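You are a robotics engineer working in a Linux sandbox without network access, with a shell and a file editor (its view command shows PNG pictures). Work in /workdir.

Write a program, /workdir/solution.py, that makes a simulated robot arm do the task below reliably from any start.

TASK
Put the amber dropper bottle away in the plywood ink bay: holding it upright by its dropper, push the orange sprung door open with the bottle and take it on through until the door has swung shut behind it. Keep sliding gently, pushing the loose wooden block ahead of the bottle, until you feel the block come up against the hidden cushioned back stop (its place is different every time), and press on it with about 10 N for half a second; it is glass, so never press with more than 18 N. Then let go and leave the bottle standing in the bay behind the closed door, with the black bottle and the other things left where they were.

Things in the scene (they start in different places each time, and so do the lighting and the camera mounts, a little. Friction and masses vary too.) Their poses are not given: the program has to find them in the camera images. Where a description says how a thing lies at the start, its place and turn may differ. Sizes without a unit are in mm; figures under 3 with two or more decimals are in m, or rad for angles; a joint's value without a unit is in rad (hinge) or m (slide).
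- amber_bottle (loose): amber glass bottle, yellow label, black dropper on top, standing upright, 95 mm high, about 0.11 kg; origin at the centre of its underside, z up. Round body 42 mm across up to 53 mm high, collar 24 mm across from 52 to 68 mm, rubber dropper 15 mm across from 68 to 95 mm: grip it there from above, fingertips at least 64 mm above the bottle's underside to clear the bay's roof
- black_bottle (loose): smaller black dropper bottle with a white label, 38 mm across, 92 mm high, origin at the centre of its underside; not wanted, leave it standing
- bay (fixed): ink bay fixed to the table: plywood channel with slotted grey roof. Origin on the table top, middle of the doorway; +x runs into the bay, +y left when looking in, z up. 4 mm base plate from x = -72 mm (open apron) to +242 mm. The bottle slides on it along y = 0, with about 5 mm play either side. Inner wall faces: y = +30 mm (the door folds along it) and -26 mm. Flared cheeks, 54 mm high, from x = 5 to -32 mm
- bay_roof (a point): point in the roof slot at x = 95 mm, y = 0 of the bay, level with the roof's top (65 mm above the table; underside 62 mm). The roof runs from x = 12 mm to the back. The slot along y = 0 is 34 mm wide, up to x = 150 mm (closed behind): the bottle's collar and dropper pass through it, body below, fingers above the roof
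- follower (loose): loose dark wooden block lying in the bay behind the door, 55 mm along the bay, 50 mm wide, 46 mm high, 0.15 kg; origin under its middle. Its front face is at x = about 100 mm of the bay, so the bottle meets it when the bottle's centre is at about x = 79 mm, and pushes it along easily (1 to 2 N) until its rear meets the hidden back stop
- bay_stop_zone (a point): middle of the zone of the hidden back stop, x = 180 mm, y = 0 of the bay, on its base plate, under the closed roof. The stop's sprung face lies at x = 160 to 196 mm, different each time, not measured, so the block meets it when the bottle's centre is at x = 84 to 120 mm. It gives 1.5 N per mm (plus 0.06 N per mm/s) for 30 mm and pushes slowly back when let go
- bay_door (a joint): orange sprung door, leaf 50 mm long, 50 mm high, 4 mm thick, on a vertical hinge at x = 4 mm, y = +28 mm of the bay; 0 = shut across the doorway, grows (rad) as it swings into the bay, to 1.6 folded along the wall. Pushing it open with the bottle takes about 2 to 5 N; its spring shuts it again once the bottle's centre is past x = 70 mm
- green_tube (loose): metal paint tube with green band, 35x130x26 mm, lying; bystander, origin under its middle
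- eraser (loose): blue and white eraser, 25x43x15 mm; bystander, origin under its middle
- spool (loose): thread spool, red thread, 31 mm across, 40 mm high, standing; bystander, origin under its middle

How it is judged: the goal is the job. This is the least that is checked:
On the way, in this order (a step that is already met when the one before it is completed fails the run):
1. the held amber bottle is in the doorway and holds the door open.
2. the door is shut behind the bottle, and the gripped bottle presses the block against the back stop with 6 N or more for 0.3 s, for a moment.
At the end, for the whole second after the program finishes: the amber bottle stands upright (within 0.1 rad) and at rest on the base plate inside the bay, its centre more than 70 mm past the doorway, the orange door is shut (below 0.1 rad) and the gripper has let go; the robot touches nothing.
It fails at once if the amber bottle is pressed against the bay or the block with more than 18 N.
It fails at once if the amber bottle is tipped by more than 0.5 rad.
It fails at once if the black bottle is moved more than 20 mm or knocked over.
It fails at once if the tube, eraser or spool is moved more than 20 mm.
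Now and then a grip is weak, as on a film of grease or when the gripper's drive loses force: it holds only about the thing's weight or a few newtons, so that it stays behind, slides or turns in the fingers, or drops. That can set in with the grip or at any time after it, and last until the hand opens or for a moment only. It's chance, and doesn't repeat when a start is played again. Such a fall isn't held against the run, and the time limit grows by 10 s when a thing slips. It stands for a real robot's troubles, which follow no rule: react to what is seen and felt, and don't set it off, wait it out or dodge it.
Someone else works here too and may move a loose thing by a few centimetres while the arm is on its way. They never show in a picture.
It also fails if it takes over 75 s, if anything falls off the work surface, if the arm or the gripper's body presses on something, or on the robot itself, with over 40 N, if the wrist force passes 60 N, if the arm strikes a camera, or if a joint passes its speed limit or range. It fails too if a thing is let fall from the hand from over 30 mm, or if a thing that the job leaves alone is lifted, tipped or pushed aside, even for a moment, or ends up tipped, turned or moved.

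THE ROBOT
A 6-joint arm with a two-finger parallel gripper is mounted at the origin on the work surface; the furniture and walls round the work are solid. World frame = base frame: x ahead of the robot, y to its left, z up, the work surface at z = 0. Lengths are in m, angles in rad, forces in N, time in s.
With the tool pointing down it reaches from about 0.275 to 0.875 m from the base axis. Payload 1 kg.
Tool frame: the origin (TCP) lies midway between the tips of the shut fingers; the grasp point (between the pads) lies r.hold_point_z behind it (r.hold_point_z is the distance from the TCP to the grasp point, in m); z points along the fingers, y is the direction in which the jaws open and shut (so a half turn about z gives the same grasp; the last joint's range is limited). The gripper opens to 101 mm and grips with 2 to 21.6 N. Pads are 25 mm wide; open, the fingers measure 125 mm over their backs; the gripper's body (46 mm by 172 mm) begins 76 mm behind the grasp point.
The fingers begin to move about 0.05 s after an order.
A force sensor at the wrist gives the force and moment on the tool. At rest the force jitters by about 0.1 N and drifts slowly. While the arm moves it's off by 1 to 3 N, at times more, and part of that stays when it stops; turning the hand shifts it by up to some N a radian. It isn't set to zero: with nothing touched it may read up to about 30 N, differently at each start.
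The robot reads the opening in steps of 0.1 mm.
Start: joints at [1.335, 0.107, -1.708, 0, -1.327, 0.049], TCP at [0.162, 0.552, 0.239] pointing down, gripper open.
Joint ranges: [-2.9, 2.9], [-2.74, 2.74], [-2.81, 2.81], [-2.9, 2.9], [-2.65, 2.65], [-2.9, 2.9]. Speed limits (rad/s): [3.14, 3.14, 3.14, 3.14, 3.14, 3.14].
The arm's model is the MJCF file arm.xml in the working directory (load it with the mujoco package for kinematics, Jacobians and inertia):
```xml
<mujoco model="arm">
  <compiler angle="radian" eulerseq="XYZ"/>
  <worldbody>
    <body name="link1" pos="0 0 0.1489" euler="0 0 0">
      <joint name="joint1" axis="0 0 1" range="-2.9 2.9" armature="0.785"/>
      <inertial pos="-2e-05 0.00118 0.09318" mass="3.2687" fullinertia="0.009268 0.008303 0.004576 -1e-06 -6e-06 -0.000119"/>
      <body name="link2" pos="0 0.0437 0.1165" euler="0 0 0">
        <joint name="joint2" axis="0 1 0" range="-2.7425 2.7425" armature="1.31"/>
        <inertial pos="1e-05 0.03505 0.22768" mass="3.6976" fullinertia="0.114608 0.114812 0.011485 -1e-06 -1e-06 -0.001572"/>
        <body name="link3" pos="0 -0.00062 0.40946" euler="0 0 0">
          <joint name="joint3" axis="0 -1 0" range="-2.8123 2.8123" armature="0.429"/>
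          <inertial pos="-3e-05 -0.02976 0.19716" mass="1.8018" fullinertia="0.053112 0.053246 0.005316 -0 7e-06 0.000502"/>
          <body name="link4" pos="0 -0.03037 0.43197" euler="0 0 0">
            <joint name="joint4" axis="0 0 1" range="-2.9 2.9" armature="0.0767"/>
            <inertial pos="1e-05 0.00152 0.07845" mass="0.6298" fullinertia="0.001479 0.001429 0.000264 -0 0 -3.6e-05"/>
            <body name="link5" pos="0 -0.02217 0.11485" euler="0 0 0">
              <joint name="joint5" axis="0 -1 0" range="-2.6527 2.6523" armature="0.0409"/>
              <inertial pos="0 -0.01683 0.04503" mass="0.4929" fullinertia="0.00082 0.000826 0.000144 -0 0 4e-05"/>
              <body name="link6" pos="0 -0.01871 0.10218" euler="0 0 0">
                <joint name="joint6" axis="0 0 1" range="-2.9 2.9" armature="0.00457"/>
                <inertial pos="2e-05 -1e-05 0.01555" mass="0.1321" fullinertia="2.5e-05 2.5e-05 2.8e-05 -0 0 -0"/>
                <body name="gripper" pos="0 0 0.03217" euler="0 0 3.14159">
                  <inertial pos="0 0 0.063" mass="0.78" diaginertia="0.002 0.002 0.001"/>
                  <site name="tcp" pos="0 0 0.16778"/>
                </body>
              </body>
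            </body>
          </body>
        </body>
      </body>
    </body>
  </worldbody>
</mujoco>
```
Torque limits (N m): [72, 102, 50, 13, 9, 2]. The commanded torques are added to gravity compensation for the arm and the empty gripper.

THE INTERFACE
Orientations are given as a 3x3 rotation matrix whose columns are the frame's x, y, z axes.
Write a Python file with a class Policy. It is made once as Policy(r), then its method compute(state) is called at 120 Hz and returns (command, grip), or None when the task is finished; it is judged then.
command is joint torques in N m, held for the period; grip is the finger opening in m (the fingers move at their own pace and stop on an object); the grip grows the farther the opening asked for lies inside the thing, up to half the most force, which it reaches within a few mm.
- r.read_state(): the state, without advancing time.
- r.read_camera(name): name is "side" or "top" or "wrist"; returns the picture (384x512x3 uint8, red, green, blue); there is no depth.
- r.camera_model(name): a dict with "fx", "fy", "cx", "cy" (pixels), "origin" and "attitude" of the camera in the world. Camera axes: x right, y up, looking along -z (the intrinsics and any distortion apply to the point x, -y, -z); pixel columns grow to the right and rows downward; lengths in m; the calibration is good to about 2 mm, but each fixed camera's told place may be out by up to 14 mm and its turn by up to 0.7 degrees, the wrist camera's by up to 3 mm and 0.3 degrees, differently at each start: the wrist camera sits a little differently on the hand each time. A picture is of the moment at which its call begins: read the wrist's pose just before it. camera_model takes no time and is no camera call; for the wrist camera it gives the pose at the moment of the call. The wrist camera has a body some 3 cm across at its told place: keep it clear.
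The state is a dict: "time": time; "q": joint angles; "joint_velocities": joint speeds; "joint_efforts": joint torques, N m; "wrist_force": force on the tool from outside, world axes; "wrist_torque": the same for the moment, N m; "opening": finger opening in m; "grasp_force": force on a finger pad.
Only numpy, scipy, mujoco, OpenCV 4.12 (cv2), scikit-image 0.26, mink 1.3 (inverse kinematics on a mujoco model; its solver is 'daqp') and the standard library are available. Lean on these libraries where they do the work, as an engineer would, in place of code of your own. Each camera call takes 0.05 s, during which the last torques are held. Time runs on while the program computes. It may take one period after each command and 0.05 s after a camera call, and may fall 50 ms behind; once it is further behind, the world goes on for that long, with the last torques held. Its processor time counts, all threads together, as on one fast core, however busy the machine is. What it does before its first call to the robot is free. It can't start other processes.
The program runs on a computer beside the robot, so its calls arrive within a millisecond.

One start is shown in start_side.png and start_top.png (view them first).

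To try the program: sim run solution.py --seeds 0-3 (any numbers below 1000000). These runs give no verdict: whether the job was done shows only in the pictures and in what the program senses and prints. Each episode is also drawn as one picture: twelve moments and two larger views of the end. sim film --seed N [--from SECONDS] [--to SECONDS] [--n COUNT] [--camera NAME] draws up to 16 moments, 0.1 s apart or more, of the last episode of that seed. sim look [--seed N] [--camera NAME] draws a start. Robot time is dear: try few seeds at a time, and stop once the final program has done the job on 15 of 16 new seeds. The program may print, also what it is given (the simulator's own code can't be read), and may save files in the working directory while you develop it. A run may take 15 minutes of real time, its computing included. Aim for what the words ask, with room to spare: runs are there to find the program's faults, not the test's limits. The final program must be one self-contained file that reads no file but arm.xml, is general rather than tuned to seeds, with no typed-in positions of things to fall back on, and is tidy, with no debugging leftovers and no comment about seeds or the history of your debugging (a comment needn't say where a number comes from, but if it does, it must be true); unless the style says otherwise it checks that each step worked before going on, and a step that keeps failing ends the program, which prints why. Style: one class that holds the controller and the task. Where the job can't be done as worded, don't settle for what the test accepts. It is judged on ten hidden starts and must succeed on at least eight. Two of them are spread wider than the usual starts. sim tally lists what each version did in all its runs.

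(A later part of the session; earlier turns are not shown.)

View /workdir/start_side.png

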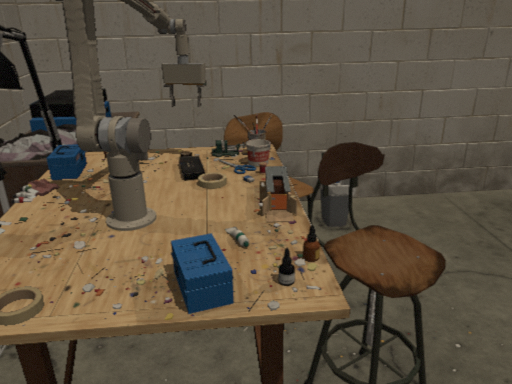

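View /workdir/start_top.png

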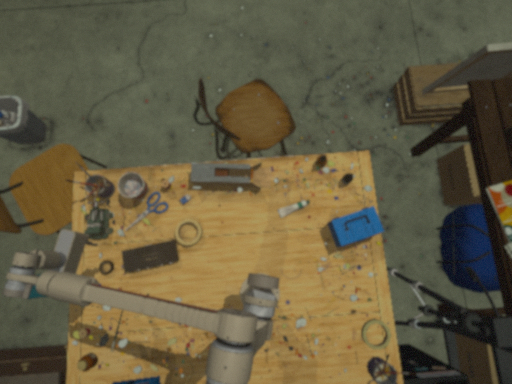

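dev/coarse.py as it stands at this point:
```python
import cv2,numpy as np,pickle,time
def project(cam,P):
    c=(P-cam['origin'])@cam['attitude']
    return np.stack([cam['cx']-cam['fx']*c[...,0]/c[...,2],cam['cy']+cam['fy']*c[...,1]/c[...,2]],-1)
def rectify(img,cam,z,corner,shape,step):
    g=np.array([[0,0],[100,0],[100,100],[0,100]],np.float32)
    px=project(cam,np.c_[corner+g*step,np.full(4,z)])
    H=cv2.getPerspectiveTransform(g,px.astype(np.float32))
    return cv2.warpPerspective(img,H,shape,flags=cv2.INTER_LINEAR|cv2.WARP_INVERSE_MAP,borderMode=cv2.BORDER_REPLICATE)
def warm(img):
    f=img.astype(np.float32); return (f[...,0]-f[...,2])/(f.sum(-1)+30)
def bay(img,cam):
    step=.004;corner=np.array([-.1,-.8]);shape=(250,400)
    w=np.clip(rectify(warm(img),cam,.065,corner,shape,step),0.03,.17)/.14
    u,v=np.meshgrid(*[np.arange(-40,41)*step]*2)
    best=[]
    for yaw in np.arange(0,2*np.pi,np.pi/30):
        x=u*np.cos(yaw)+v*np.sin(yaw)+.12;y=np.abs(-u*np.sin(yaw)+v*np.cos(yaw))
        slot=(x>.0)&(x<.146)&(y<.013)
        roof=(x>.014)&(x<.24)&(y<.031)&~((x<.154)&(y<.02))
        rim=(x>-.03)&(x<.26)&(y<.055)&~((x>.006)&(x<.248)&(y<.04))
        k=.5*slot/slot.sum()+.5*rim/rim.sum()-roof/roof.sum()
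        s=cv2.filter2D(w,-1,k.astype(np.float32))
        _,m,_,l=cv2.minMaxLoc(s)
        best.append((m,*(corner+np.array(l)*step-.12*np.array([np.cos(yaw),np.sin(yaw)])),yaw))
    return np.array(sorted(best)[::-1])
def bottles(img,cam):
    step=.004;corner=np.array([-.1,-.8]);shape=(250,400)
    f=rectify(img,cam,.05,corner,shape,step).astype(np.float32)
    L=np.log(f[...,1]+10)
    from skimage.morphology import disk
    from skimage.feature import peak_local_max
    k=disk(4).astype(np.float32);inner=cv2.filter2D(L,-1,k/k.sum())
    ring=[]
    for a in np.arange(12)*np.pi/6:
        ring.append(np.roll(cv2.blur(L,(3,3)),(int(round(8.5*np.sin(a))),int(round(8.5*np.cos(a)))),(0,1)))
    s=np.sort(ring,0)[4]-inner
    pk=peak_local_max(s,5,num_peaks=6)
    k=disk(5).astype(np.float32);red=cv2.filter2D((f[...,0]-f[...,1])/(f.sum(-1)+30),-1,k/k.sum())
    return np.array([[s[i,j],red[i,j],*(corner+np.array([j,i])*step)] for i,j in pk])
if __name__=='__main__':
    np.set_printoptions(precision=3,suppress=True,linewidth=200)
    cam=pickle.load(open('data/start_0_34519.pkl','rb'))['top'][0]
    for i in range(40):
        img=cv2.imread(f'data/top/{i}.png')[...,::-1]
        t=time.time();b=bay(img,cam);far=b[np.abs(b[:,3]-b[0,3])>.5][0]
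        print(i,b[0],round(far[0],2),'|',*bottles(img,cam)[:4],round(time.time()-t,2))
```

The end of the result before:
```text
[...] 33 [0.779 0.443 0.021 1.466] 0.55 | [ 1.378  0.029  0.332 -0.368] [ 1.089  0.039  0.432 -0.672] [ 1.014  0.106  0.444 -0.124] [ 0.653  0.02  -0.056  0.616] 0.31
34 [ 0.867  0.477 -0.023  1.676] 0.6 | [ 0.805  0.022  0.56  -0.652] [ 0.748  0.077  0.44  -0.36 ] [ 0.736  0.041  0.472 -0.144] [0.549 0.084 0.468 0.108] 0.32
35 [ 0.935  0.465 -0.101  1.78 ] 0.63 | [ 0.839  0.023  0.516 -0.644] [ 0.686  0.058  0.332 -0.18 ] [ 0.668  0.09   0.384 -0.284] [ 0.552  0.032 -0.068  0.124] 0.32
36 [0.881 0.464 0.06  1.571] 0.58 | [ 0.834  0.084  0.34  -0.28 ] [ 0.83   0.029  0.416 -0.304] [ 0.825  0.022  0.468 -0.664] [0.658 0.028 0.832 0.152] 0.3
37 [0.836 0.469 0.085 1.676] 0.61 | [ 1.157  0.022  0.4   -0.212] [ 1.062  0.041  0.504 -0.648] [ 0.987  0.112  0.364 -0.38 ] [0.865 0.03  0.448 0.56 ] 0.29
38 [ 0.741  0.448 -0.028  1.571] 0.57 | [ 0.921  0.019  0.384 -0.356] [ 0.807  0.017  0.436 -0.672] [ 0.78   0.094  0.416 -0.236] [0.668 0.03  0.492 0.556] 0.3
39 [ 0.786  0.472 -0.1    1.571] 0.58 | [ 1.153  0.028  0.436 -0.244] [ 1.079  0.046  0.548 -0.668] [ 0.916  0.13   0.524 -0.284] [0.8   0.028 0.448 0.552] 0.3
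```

```bash
cd /workdir; cat > dev/mk_explore.py <<'E'
src=open('dev/coarse.py').read().split("if __name__")[0]
src+='''
import mujoco
from scipy.spatial.transform import Rotation as Rot
def down(yaw):
    c,s=np.cos(yaw),np.sin(yaw)
    return np.array([[c,s,0],[s,-c,0],[0,0,-1.]])
class Policy:
    def __init__(s,r):
        s.r=r;s.m=mujoco.MjModel.from_xml_path('arm.xml');s.d=mujoco.MjData(s.m)
        import skimage.feature,skimage.morphology
        s.g=s.task();s.I=np.zeros(6);s.log=[];s.pics=[];s.ref=None;s.t=0
    def compute(s,st):
        s.st=st;m,d=s.m,s.d;dt=min(st['time']-s.t,.02);s.t=st['time']
        d.qpos[:]=st['q'];d.qvel[:]=st['joint_velocities'];mujoco.mj_forward(m,d)
        s.p=d.site_xpos[0].copy();s.R=d.site_xmat[0].reshape(3,3).copy()
        J=np.zeros((6,6));mujoco.mj_jacSite(m,d,J[:3],J[3:],0)
        M=np.zeros((6,6));mujoco.mj_fullM(m,M,d.qM) if hasattr(d,'qM') else mujoco.mj_fullM(m,d,M)
        if s.ref is None:
            s.ref=np.r_[s.p,np.arctan2(s.R[1,0],s.R[0,0])];s.v=np.zeros(4);s.a=np.zeros(4)
        try: next(s.g)
        except StopIteration:
            pickle.dump((s.log,s.pics),open('data/ex_%d.pkl'%int(abs(s.log[0][1]['wrist_force'][0])*1e3),'wb'));print('ex_%d'%int(abs(s.log[0][1]['wrist_force'][0])*1e3));return None
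        e=np.r_[s.ref[:3]-s.p,Rot.from_matrix(down(s.ref[3])@s.R.T).as_rotvec()]
        v=np.r_[s.v[:3],0,0,s.v[3]];a=np.r_[s.a[:3],0,0,s.a[3]]
        w=30
        eq=np.linalg.solve(J,e)
        s.I+=M@eq*w*w*6*dt
        tau=M@np.linalg.solve(J,a+w*w*e+1.6*w*(v-J@d.qvel))+s.I
        s.log.append((s.t,st,e,tau,s.I.copy(),np.linalg.solve(J,v)))
        return tau,.101
    def move(s,goal,T):
        a=s.ref.copy();D=np.array(goal)-a;t0=s.t
        while True:
            u=min((s.t-t0)/T,1)
            s.ref=a+D*u**3*(10-15*u+6*u*u);s.v=D*30*u*u*(1-u)**2/T;s.a=D*60*u*(1-u)*(1-2*u)/T/T
            yield
            if u>=1:break
    def wait(s,T):
        t0=s.t
        while s.t<t0+T: yield
    def snap(s,n):
        cam=s.r.camera_model(n);img=s.r.read_camera(n);s.pics.append((n,cam,img,s.p,s.R));return img,cam
    def task(s):
        yield
        img,cam=s.snap('top');s.snap('side')
        yield
        b=bay(img,cam)[0];B=bottles(img,cam)[:3];B=B[B[:,3]>-.55];A=B[np.argmax(B[:,1])][2:]
        c=s.r.camera_model('wrist');print(s.ref,(c['origin']-s.p)@s.R,s.R.T@c['attitude'])
        yield
        yaw=s.ref[3]-1.335
        u=np.array([np.cos(b[3]),np.sin(b[3])])
        for g,T in (([*(b[1:3]+.07*u+[-.04,0]),.16,yaw+b[3]-np.pi/2],2),([*(b[1:3]-.05*u),.1,yaw+b[3]-np.pi/2],1),([*(b[1:3]-.2*u+[-.07,0]),.25,yaw],1.2),([*(A+[-.03,0]),.16,yaw],1),([*A,.115,yaw],.7)):
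            yield from s.move(g,T);yield from s.wait(.25);s.snap('wrist');yield
'''
open('dev/explore.py','w').write(src)
E
python dev/mk_explore.py; python -c "import mujoco;print(mujoco.__version__, mujoco.mj_fullM.__doc__)"; sim run dev/explore.py --seeds 0
```

```text
3.10.0 mj_fullM(m: mujoco._structs.MjModel, d: mujoco._structs.MjData, dst: typing.Annotated[numpy.typing.NDArray[numpy.float64], "[m, n]", "flags.writeable", "flags.c_contiguous"]) -> None

Convert sparse inertia matrix into full (i.e. dense) matrix.

seed 0: stopped at 0.00 s: the program stopped with an error, or used up its computing time (0.0 s)
  peaks (forces smoothed over 0.04 s; joint_speed as a share of its limit): {'wrist_N': 0.0, 'joint_speed': 0.0}
  printed:
    Traceback (most recent call last):
      File "/workdir/dev/explore.py", line 57, in compute
        M=np.zeros((6,6));mujoco.mj_fullM(m,M,d.qM) if hasattr(d,'qM') else mujoco.mj_fullM(m,d,M)
                          ~~~~~~~~~~~~~~~^^^^^^^^^^
    TypeError: mj_fullM(): incompatible function arguments. The following argument types are supported:
        1. (m: mujoco._structs.MjModel, d: mujoco._structs.MjData, dst: typing.Annotated[numpy.typing.NDArray[numpy.float64], "[m, n]", "flags.writeable", "flags.c_contiguous"]) -> None
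    
    Invoked with: <mujoco._structs.MjModel object at 0x7fda17437fb0>, array([[0., 0., 0., 0., 0., 0.],
           [0., 0., 0., 0., 0., 0.],
           [0., 0., 0., 0., 0., 0.],
           [0., 0., 0., 0., 0., 0.],
           [0., 0., 0., 0., 0., 0.],
           [0., 0., 0., 0., 0., 0.]]), array([ 1.62632266e+00,  2.72155742e+00, -7.37756513e-02,  1.22466392e+00,
           -6.28748876e-01,  8.48455789e-03,  1.13256535e-01, -3.19905969e-02,
            2.86081406e-02,  1.05465046e-01,  7.69600840e-02, -1.89319306e-03,
            6.14081024e-02,  1.67343360e-02,  5.24065003e-03,  5.59800007e-03,
           -1.40101447e-07,  2.48755151e-04, -2.82776648e-06,  2.34305158e-06,
           -1.02622611e-03])
1 run
```

```bash
cd /workdir; sed -i "s/mujoco.mj_fullM(m,M,d.qM) if hasattr(d,'qM') else //" dev/mk_explore.py; python dev/mk_explore.py;  sim run dev/explore.py --seeds 0
cat > dev/show.py <<'E'
import pickle,sys,cv2,numpy as np
rows=[]
for f in sys.argv[1:]:
    log,pics=pickle.load(open(f,'rb'))
    rows+= [p[2] for p in pics if p[0]=='wrist']
while len(rows)%5: rows.append(rows[0]*0)
cv2.imwrite('/tmp/w.png',np.vstack([np.hstack(rows[i:i+5]) for i in range(0,len(rows),5)])[...,::-1])
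E
python dev/show.py data/ex_*.pkl; python -c "import matplotlib"
```

View /tmp/w.png

```text
seed 0: stopped at 0.46 s: joint 5 passed its speed limit (0.46 s, 0.3 s of it while the program computed)
  peaks (forces smoothed over 0.04 s; joint_speed as a share of its limit): {'wrist_N': 7.64, 'joint_speed': 1.34}
  printed:
    [0.15938497 0.54596612 0.22599009 1.28537777] [-0.11481875  0.00166148 -0.18736713] [[ 0.0341946   0.85496643 -0.51755496]
     [ 0.99918063 -0.01802637  0.036237  ]
     [ 0.02165178 -0.51837    -0.8548823 ]]
1 run
Traceback (most recent call last):
  File "/workdir/dev/show.py", line 4, in <module>
    log,pics=pickle.load(open(f,'rb'))
                         ~~~~^^^^^^^^
FileNotFoundError: [Errno 2] No such file or directory: 'data/ex_*.pkl'
Traceback (most recent call last):
  File "<string>", line 1, in <module>
    import matplotlib
ModuleNotFoundError: No module named 'matplotlib'
```

```text
The path /tmp/w.png does not exist. Please provide a valid path.
```

```bash
cd /workdir; python - <<'E'
s=open('dev/mk_explore.py').read()
s=s.replace("src+='''","""src=src.replace("        best.append(","        yield;yield\\n        best.append(").replace("    ring=[]","    yield;yield;yield;ring=[]").replace("    pk=","    yield;yield;yield;pk=")
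src+='''""")
s=s.replace("""        yield
        img,cam=s.snap('top');s.snap('side')
        yield
        b=bay(img,cam)[0];B=bottles(img,cam)[:3]""","""        yield from s.wait(.5)
        img,cam=s.snap('top')
        yield from s.wait(.2)
        b=(yield from bay(img,cam))[0];B=(yield from bottles(img,cam))[:3]""")
open('dev/mk_explore.py','w').write(s)
E
python dev/mk_explore.py;  sim run dev/explore.py --seeds 0;python dev/show.py data/ex_*.pkl
```

View /tmp/w.png

```text
seed 0: stopped at 5.53 s: joint 5 passed its speed limit (5.53 s)
  peaks (forces smoothed over 0.04 s; joint_speed as a share of its limit): {'wrist_N': 34.14, 'joint_speed': 1.18}
  printed:
    [0.15938497 0.54596612 0.22599009 1.28537777] [ 0.07129756 -0.00204471 -0.14826466] [[ 1.78986445e-04  9.63603391e-01  2.67335881e-01]
     [ 9.99999817e-01 -3.27122680e-04  5.09584092e-04]
     [ 5.78488589e-04  2.67335741e-01 -9.63603273e-01]]
seed 0 drawn, picture: /workdir/pics/film_5_0.png
1 run
Traceback (most recent call last):
  File "/workdir/dev/show.py", line 4, in <module>
    log,pics=pickle.load(open(f,'rb'))
                         ~~~~^^^^^^^^
FileNotFoundError: [Errno 2] No such file or directory: 'data/ex_*.pkl'
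```

```text
The path /tmp/w.png does not exist. Please provide a valid path.
```

View /workdir/pics/film_5_0.png

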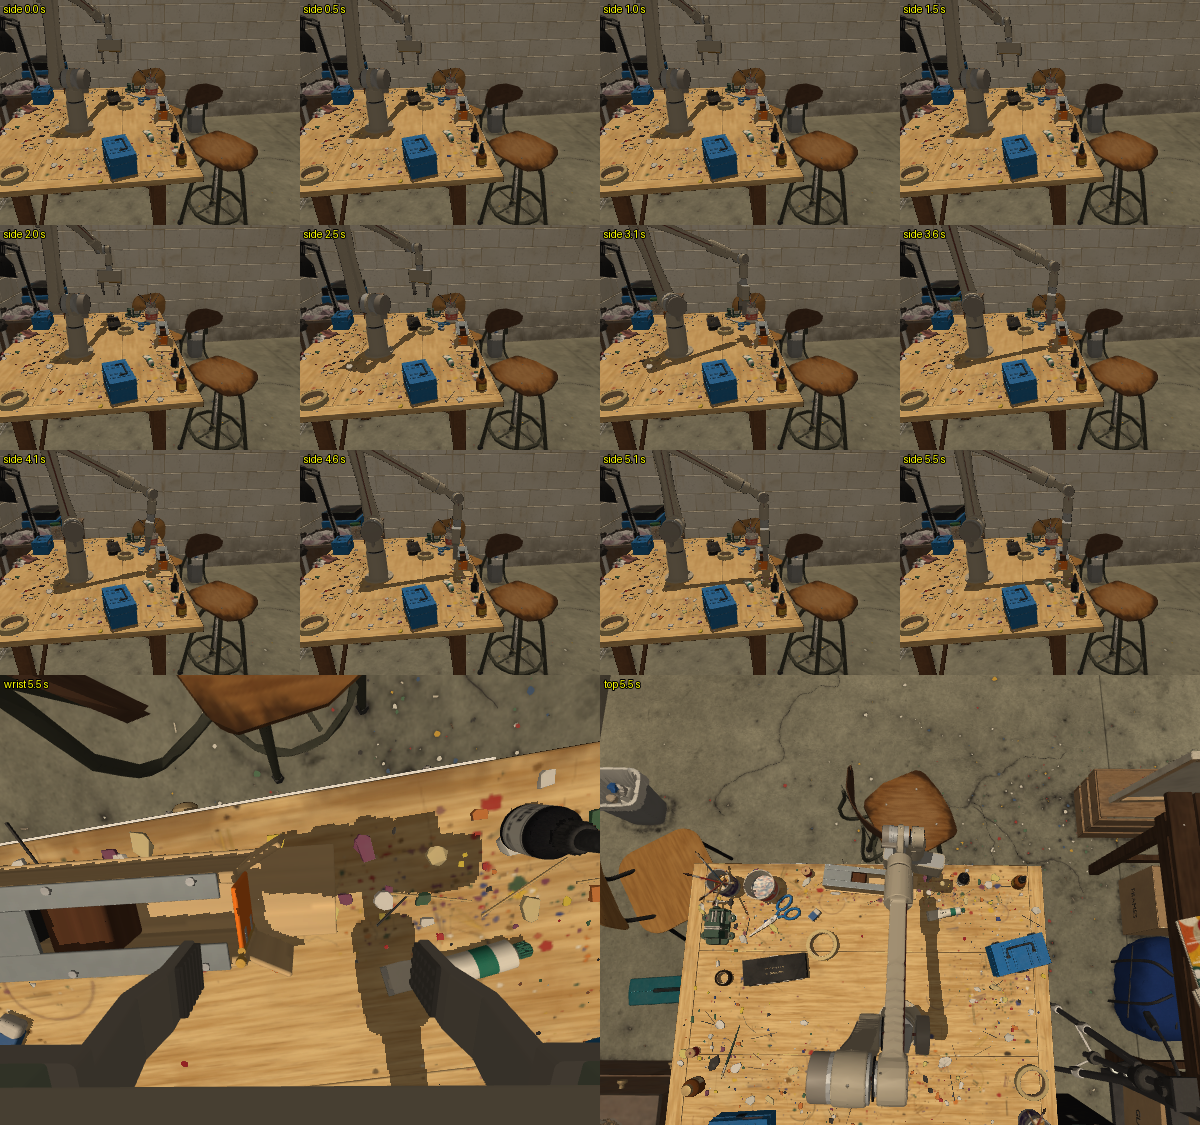

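```bash
cd /workdir; python - <<'E'
s=open('dev/mk_explore.py').read()
s=s.replace("w=30","w=15").replace("w*w*6*dt","w*w*3*dt")
s=s.replace("        try: next(s.g)\n","        try:\n            next(s.g)\n            if abs(d.qvel).max()>2: raise StopIteration\n")
s=s.replace("        s.log.append(","        tau=tau+M@s.ex\n        s.log.append(").replace("s.t=0\n","s.t=0;s.ex=np.zeros(6)\n")
s=s.replace("s.snap('wrist');yield\n","""s.snap('wrist');yield
        yield from s.move([*A,.2,yaw],1)
        rng=np.random.default_rng(0)
        for i in range(100):
            s.ex=rng.choice([-1,1],6)*np.array([2,2,2,4,4,15]);yield;yield;yield
""")
open('dev/mk_explore.py','w').write(s)
E
python dev/mk_explore.py;  sim run dev/explore.py --seeds 0;python dev/show.py data/ex_*.pkl
cat > dev/plot.py <<'E'
import cv2,numpy as np
COL=[(200,0,0),(0,150,0),(0,0,220),(180,0,180),(0,150,200),(0,0,0),(150,150,0)]
def plot(t,panels,path='/tmp/p.png',W=1600,H=200):
    out=[]
    for name,Y in panels:
        Y=np.array(Y,float).reshape(len(t),-1);im=np.full((H,W,3),255,np.uint8)
        lo,hi=np.nanmin(Y),np.nanmax(Y);hi+=1e-9
        X=(70+(t-t[0])/(t[-1]-t[0])*(W-80))
        for v in np.linspace(lo,hi,5):
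            y=int(H-10-(v-lo)/(hi-lo)*(H-25));cv2.line(im,(70,y),(W,y),(225,)*3);cv2.putText(im,'%.3g'%v,(2,y+4),0,.4,(0,0,0))
        for k in np.arange(np.ceil(t[0]),t[-1]):
            x=int(np.interp(k,t,X));cv2.line(im,(x,0),(x,H),(225,)*3);cv2.putText(im,'%d'%k,(x,H-1),0,.35,(0,0,0))
        for j in range(Y.shape[1]):
            cv2.polylines(im,[np.c_[X,H-10-(np.nan_to_num(Y[:,j])-lo)/(hi-lo)*(H-25)].astype(np.int32)],False,COL[j%7],1,cv2.LINE_AA)
        cv2.putText(im,name+' (blue,green,red,mag,orange,black)',(80,12),0,.45,(0,0,0));out.append(im)
    cv2.imwrite(path,np.vstack(out))
E
cat > /tmp/a.py <<'E'
import sys,pickle,glob,numpy as np;sys.path.insert(0,'dev');from plot import plot
log,_=pickle.load(open(glob.glob('data/ex_*')[0],'rb'))
t=np.array([l[0] for l in log]);g=lambda i:np.array([l[i] for l in log]);S=lambda k:np.array([l[1][k] for l in log])
plot(t,[('e mm',g(2)[:,:3]*1e3),('e rot',g(2)[:,3:]),('qd',S('joint_velocities')),('I123',g(4)[:,:3]),('I456',g(4)[:,3:]),('F',S('wrist_force')-S('wrist_force')[0]),('T',S('wrist_torque')-S('wrist_torque')[0])])
E
python /tmp/a.py
```

View /tmp/w.png

View /tmp/p.png

```text
seed 0: ran (14.05 s)
  peaks (forces smoothed over 0.04 s; joint_speed as a share of its limit): {'wrist_N': 2.89, 'joint_speed': 0.37}
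  printed:
    [0.15938497 0.54596612 0.22599009 1.28537777] [ 0.07129758 -0.00204472 -0.14826469] [[ 1.78986395e-04  9.63603391e-01  2.67335879e-01]
     [ 9.99999817e-01 -3.27145019e-04  5.09664801e-04]
     [ 5.78572332e-04  2.67335738e-01 -9.63603273e-01]]
    ex_3451
seed 0 drawn, picture: /workdir/pics/film_6_0.png
1 run
```

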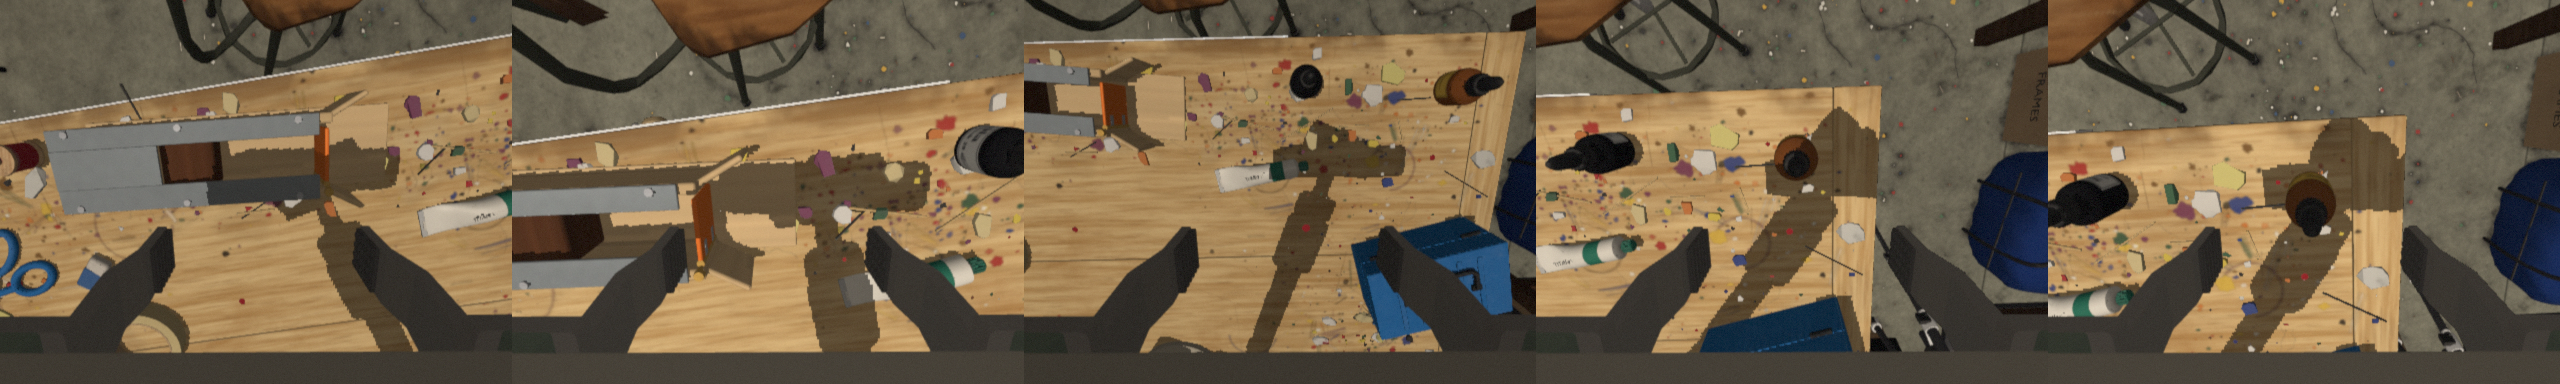

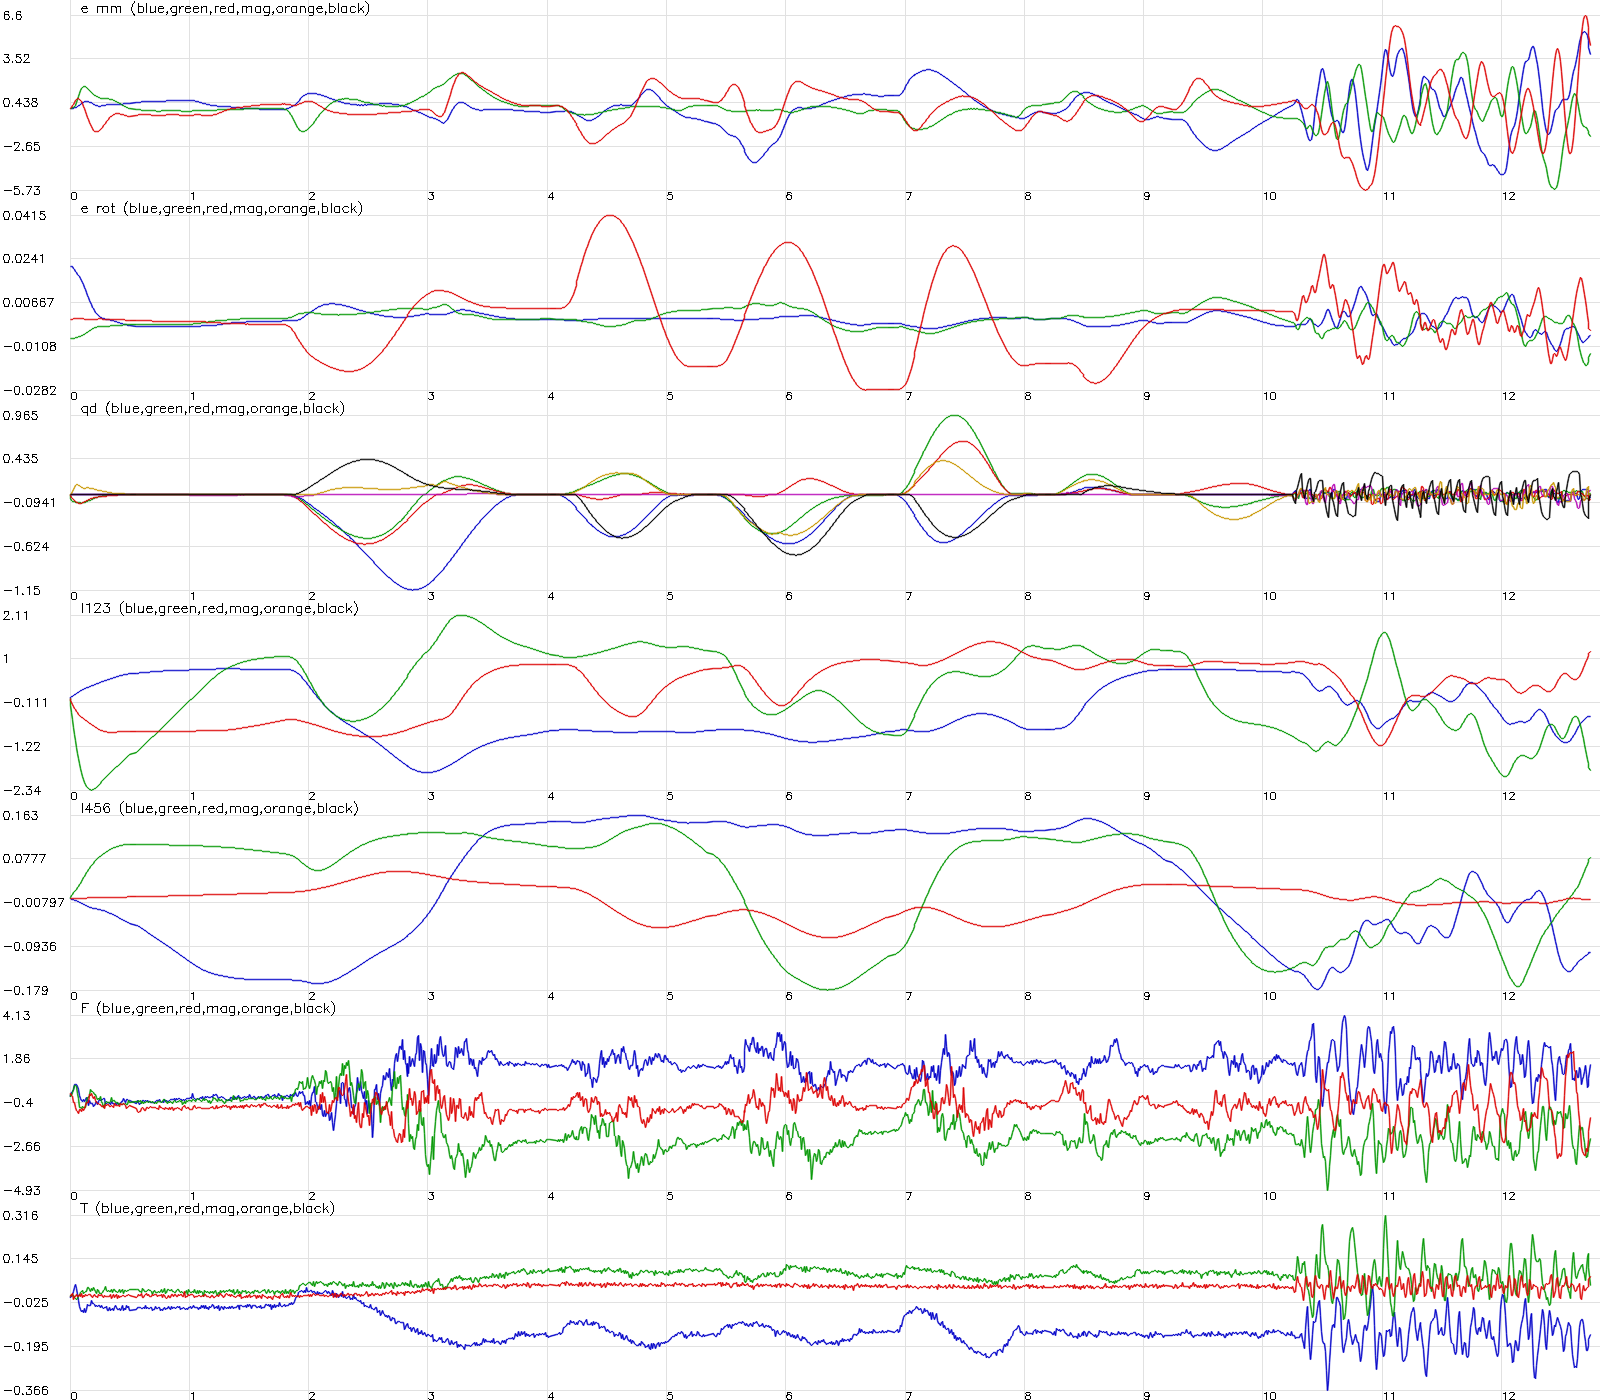

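```bash
cd /workdir; cat > /tmp/id.py <<'E'
import sys,pickle,glob,numpy as np,mujoco
np.set_printoptions(precision=3,suppress=True,linewidth=200)
log,_=pickle.load(open(glob.glob('data/ex_*')[0],'rb'))
t=np.array([l[0] for l in log]);g=lambda i:np.array([l[i] for l in log]);S=lambda k:np.array([l[1][k] for l in log])
print(np.unique(np.round(np.diff(t),4),return_counts=True))
m=mujoco.MjModel.from_xml_path('arm.xml');d=mujoco.MjData(m)
q,qd,tau,ef=S('q'),S('joint_velocities'),g(3),S('joint_efforts')
Y=[];G=[]
for i in range(len(t)-1):
    d.qpos[:]=q[i];d.qvel[:]=0;mujoco.mj_forward(m,d);M=np.zeros((6,6));mujoco.mj_fullM(m,d,M);G.append(d.qfrc_bias.copy())
    Y.append(M@(qd[i+1]-qd[i])/(t[i+1]-t[i]))
Y=np.array(Y);G=np.array(G);I=np.where(t[:-1]>10.4)[0]
for j in range(6):
    A=np.c_[np.array([tau[I-k,j] for k in range(6)]).T,np.tanh(qd[I,j]/.01),qd[I,j],np.ones(len(I))]
    x=np.linalg.lstsq(A,Y[I,j],rcond=None)[0];print(j,x,np.std(A@x-Y[I,j])/np.std(Y[I,j]))
    x=np.linalg.lstsq(A,(ef[I+1]-G[I])[:,j],rcond=None)[0];print('  ef',x)
    dq=(q[I+1,j]-q[I,j])*120;A=np.array([qd[np.minimum(I+k,len(t)-1),j] for k in range(-1,4)]).T;print('  v',np.linalg.lstsq(A,dq,rcond=None)[0])
I=np.where((t[:-1]<10.2)&(t[:-1]>1))[0]
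for j in range(6):
    A=np.c_[np.tanh(qd[I,j]/.005),qd[I,j],np.ones(len(I))];k=abs(qd[I,j])>.02
    if k.sum():print(j,np.linalg.lstsq(A[k],(tau[I,j]-Y[I,j])[k],rcond=None)[0])
print(qd[100:180].std(0),np.diff(q[100:180],axis=0).std(0))
E
python /tmp/id.py
```

```text
(array([0.008, 0.008, 0.058, 0.058]), array([991, 496,   4,   2]))
0 [ 1.953 -0.439 -0.403 -0.425 -0.188  0.062 -2.196 31.978  0.112] 0.27547488028959743
  ef [ 0.72   0.063  0.059  0.055  0.027 -0.009  0.286 -4.258 -0.009]
  v [ 0.675 -0.093 -0.07   0.107  0.243]
1 [ 2.273 -0.847 -0.53  -0.372 -0.245 -0.09  -0.575 16.418  0.077] 0.3019632355965939
  ef [ 0.794  0.063  0.046  0.038  0.024  0.005  0.103 -2.399 -0.028]
  v [ 0.79  -0.149 -0.084  0.23  -0.012]
2 [ 2.438 -0.899 -0.554 -0.754 -0.184  0.202 -1.37   9.13  -0.052] 0.4142983063092496
  ef [ 0.821  0.071  0.045  0.05   0.014 -0.018  0.088 -0.006  0.019]
  v [ 0.149  0.067 -0.02   0.049  0.154]
3 [ 1.54  -0.574 -0.277 -0.242  0.043  0.073  0.113 -0.824 -0.017] 0.6177062571969951
  ef [ 0.803  0.063  0.038  0.018 -0.008 -0.001 -0.028  0.349  0.002]
  v [0.35  0.464 0.023 0.036 0.313]
4 [ 1.57  -0.602 -0.18  -0.423  0.101  0.331  0.051 -1.662 -0.002] 0.5357349286416001
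  ef [ 0.667  0.144  0.06   0.04  -0.    -0.057 -0.018  0.25   0.004]
  v [ 0.621  0.108 -0.091  0.207  0.165]
5 [ 0.74  -0.255  0.037  0.125 -0.034 -0.053 -0.    -0.112 -0.   ] 0.1542899111445996
  ef [ 0.481  0.133  0.019 -0.105 -0.014  0.032 -0.005  0.012  0.003]
  v [-0.145  1.021  0.331 -0.118  0.089]
0 [ 0.783  0.496 -0.016]
1 [1.035 0.947 0.004]
2 [ 0.998  0.144 -0.178]
3 [0.156 0.05  0.007]
4 [ 0.088  0.291 -0.019]
5 [0.023 0.098 0.   ]
[0.001 0.002 0.    0.003 0.001 0.001] [0. 0. 0. 0. 0. 0.]
```

```bash
cd /workdir; cat >> /tmp/id.py <<'E'
sys.path.insert(0,'dev');from plot import plot
I=np.where((t>10.1)&(t<11.3))[0]
P=[]
for j in (0,1,2,4):
    P+=[('qd, dq %d'%j,np.c_[qd[I,j],(q[I+1,j]-q[I-1,j])*60]),('tau',np.c_[tau[I,j],ef[I+1,j]-G[I,j]])]
plot(t[I],P,H=170)
print(M)
E
python /tmp/id.py | tail -6
```

View /tmp/p.png

```text
[[ 1.787 -0.073  0.009  0.112  0.006 -0.001]
 [-0.073  2.83  -0.688  0.032  0.01  -0.   ]
 [ 0.009 -0.688  1.234 -0.033  0.066  0.   ]
 [ 0.112  0.032 -0.033  0.112 -0.002  0.   ]
 [ 0.006  0.01   0.066 -0.002  0.077 -0.   ]
 [-0.001 -0.     0.     0.    -0.     0.006]]
```

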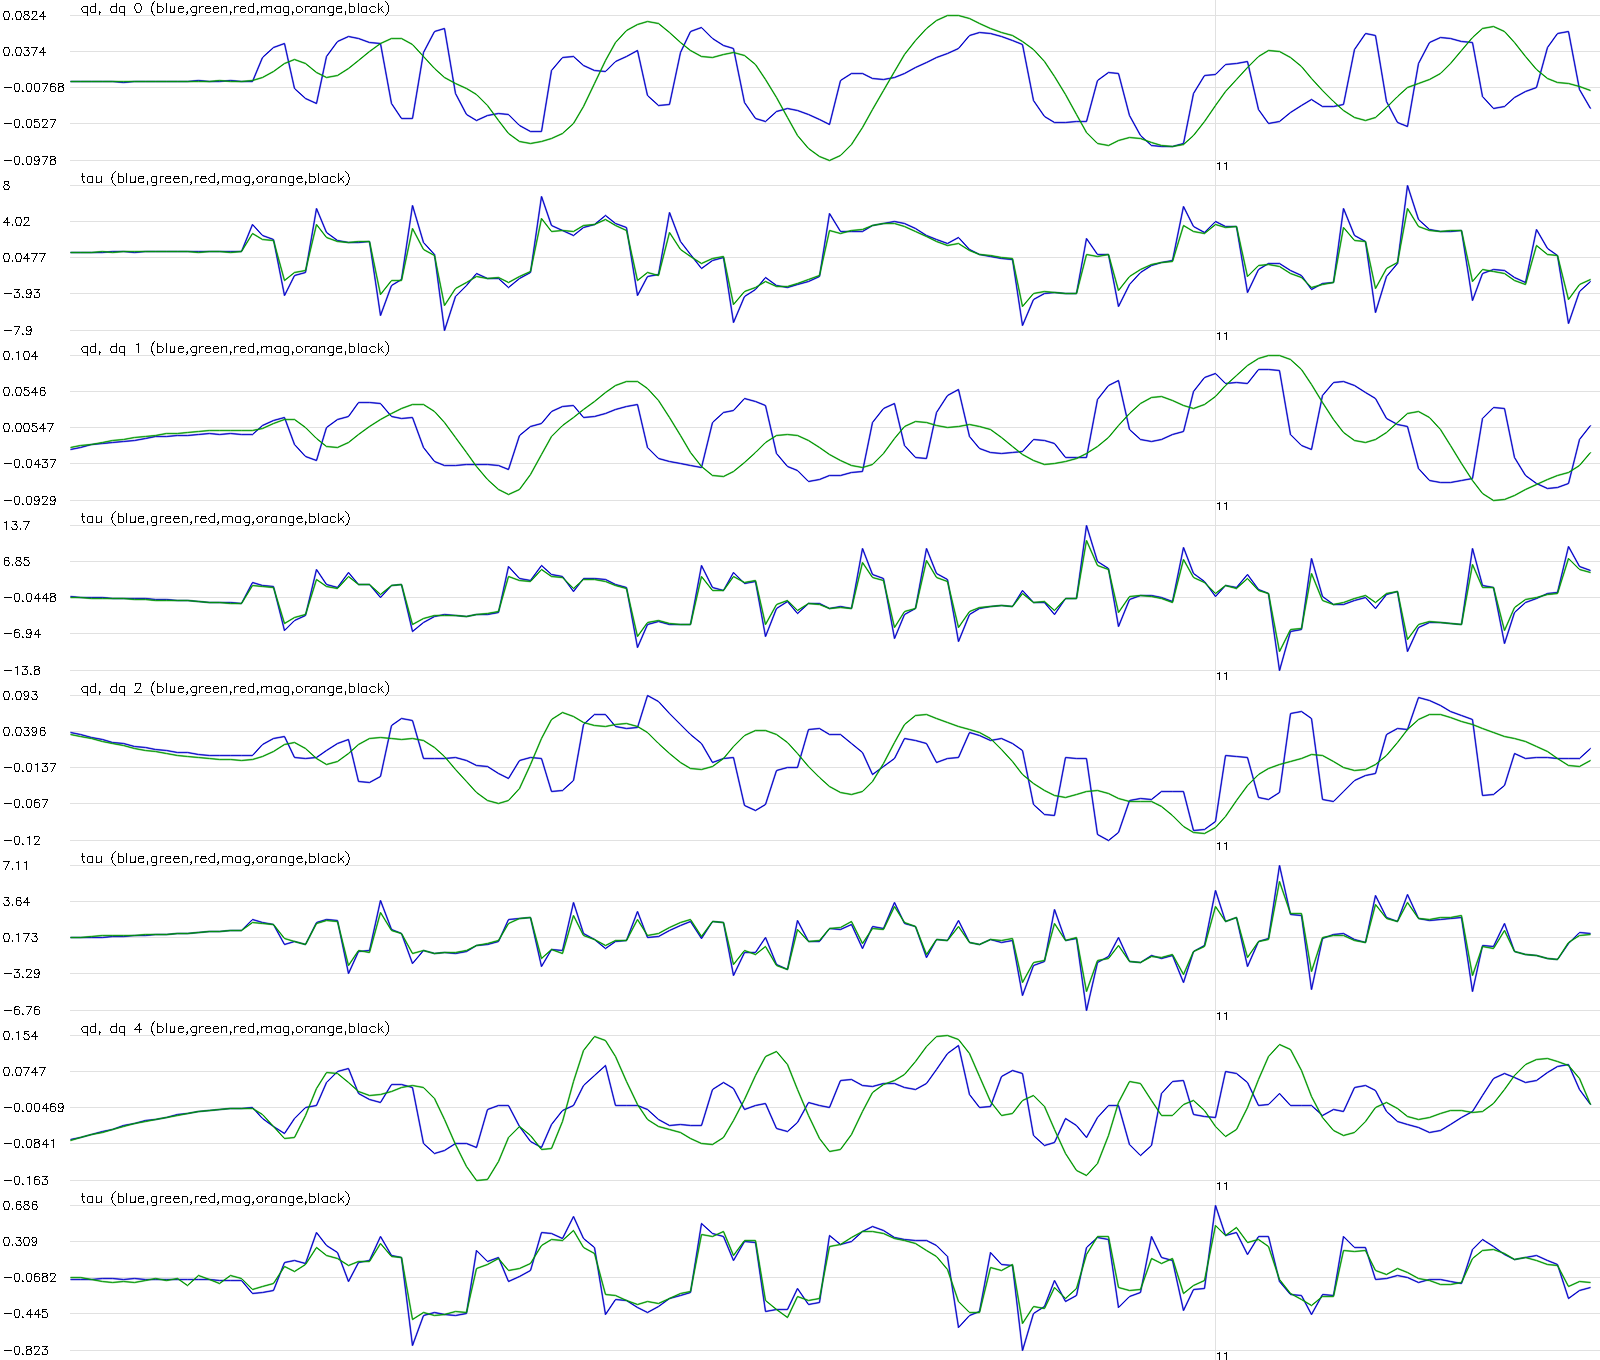

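```bash
cd /workdir; cat > /tmp/id2.py <<'E'
exec(open('/tmp/id.py').read().split('Y=[]')[0])
from scipy.optimize import least_squares
from scipy.linalg import expm
I=np.where(t>10.2)[0];d.qpos[:]=q[I[0]];mujoco.mj_forward(m,d);M=np.zeros((6,6));mujoco.mj_fullM(m,d,M)
B0=m.dof_armature.copy();Ml=M-np.diag(B0);Mi=np.linalg.inv(Ml+np.diag([0,0,0,0,0,1e-3]))
def simu(x):
    K,D,B,fc,fv=np.exp(x).reshape(5,6)
    A=np.zeros((30,30));E=np.eye(6);K_=np.diag(K);D_=np.diag(D);Bi=np.diag(1/B)
    A[:12,12:24]=np.eye(12)
    A[12:18,:24]=Mi@np.c_[-K_,K_,-D_,D_];A[18:24,:24]=Bi@np.c_[K_,-K_,D_,-D_-np.diag(fv)];A[18:24,24:]=Bi
    P=expm(A/120/4)[:24];z=np.zeros(24);out=[]
    for i in I[:-1]:
        u=tau[i]+M@(-225*(z[:6]-(q[i]-q[I[0]]))*.5-12*(z[18:]-qd[i]))
        for k in range(4): z=P@np.r_[z,u-fc*np.tanh(z[18:]/.01)]
        out.append(np.r_[(z[12:18]-(q[min(i+2,len(t)-1)]-q[i])*60),z[18:]-qd[i+1]])
    return np.array(out)[:-1]
x0=np.log([1500,1850,1030,260,130,30, 3,3,2,.3,.2,.03,*B0,.8,1,.9,.13,.1,.02,.5,.9,.3,.1,.2,.1])
r=least_squares(lambda x:np.r_[simu(x).ravel(),.03*(x-x0)],x0,max_nfev=25)
print(np.exp(r.x).reshape(5,6));print(simu(r.x).std(0),qd[I].std(0))
np.save('/tmp/par.npy',np.exp(r.x).reshape(5,6))
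E
python /tmp/id2.py
```

```text
(array([0.008, 0.008, 0.058, 0.058]), array([991, 496,   4,   2]))
[[1315.489 1649.108  950.621  214.94   162.137   43.454]
 [   8.542   12.401    5.621    1.229    0.706    0.16 ]
 [   0.844    1.337    0.466    0.081    0.046    0.005]
 [   0.803    1.147    0.931    0.172    0.11     0.023]
 [   0.457    0.827    0.267    0.09     0.192    0.09 ]]
[0.002 0.002 0.003 0.005 0.006 0.012 0.002 0.002 0.003 0.004 0.005 0.01 ] [0.043 0.041 0.043 0.065 0.064 0.152]
```

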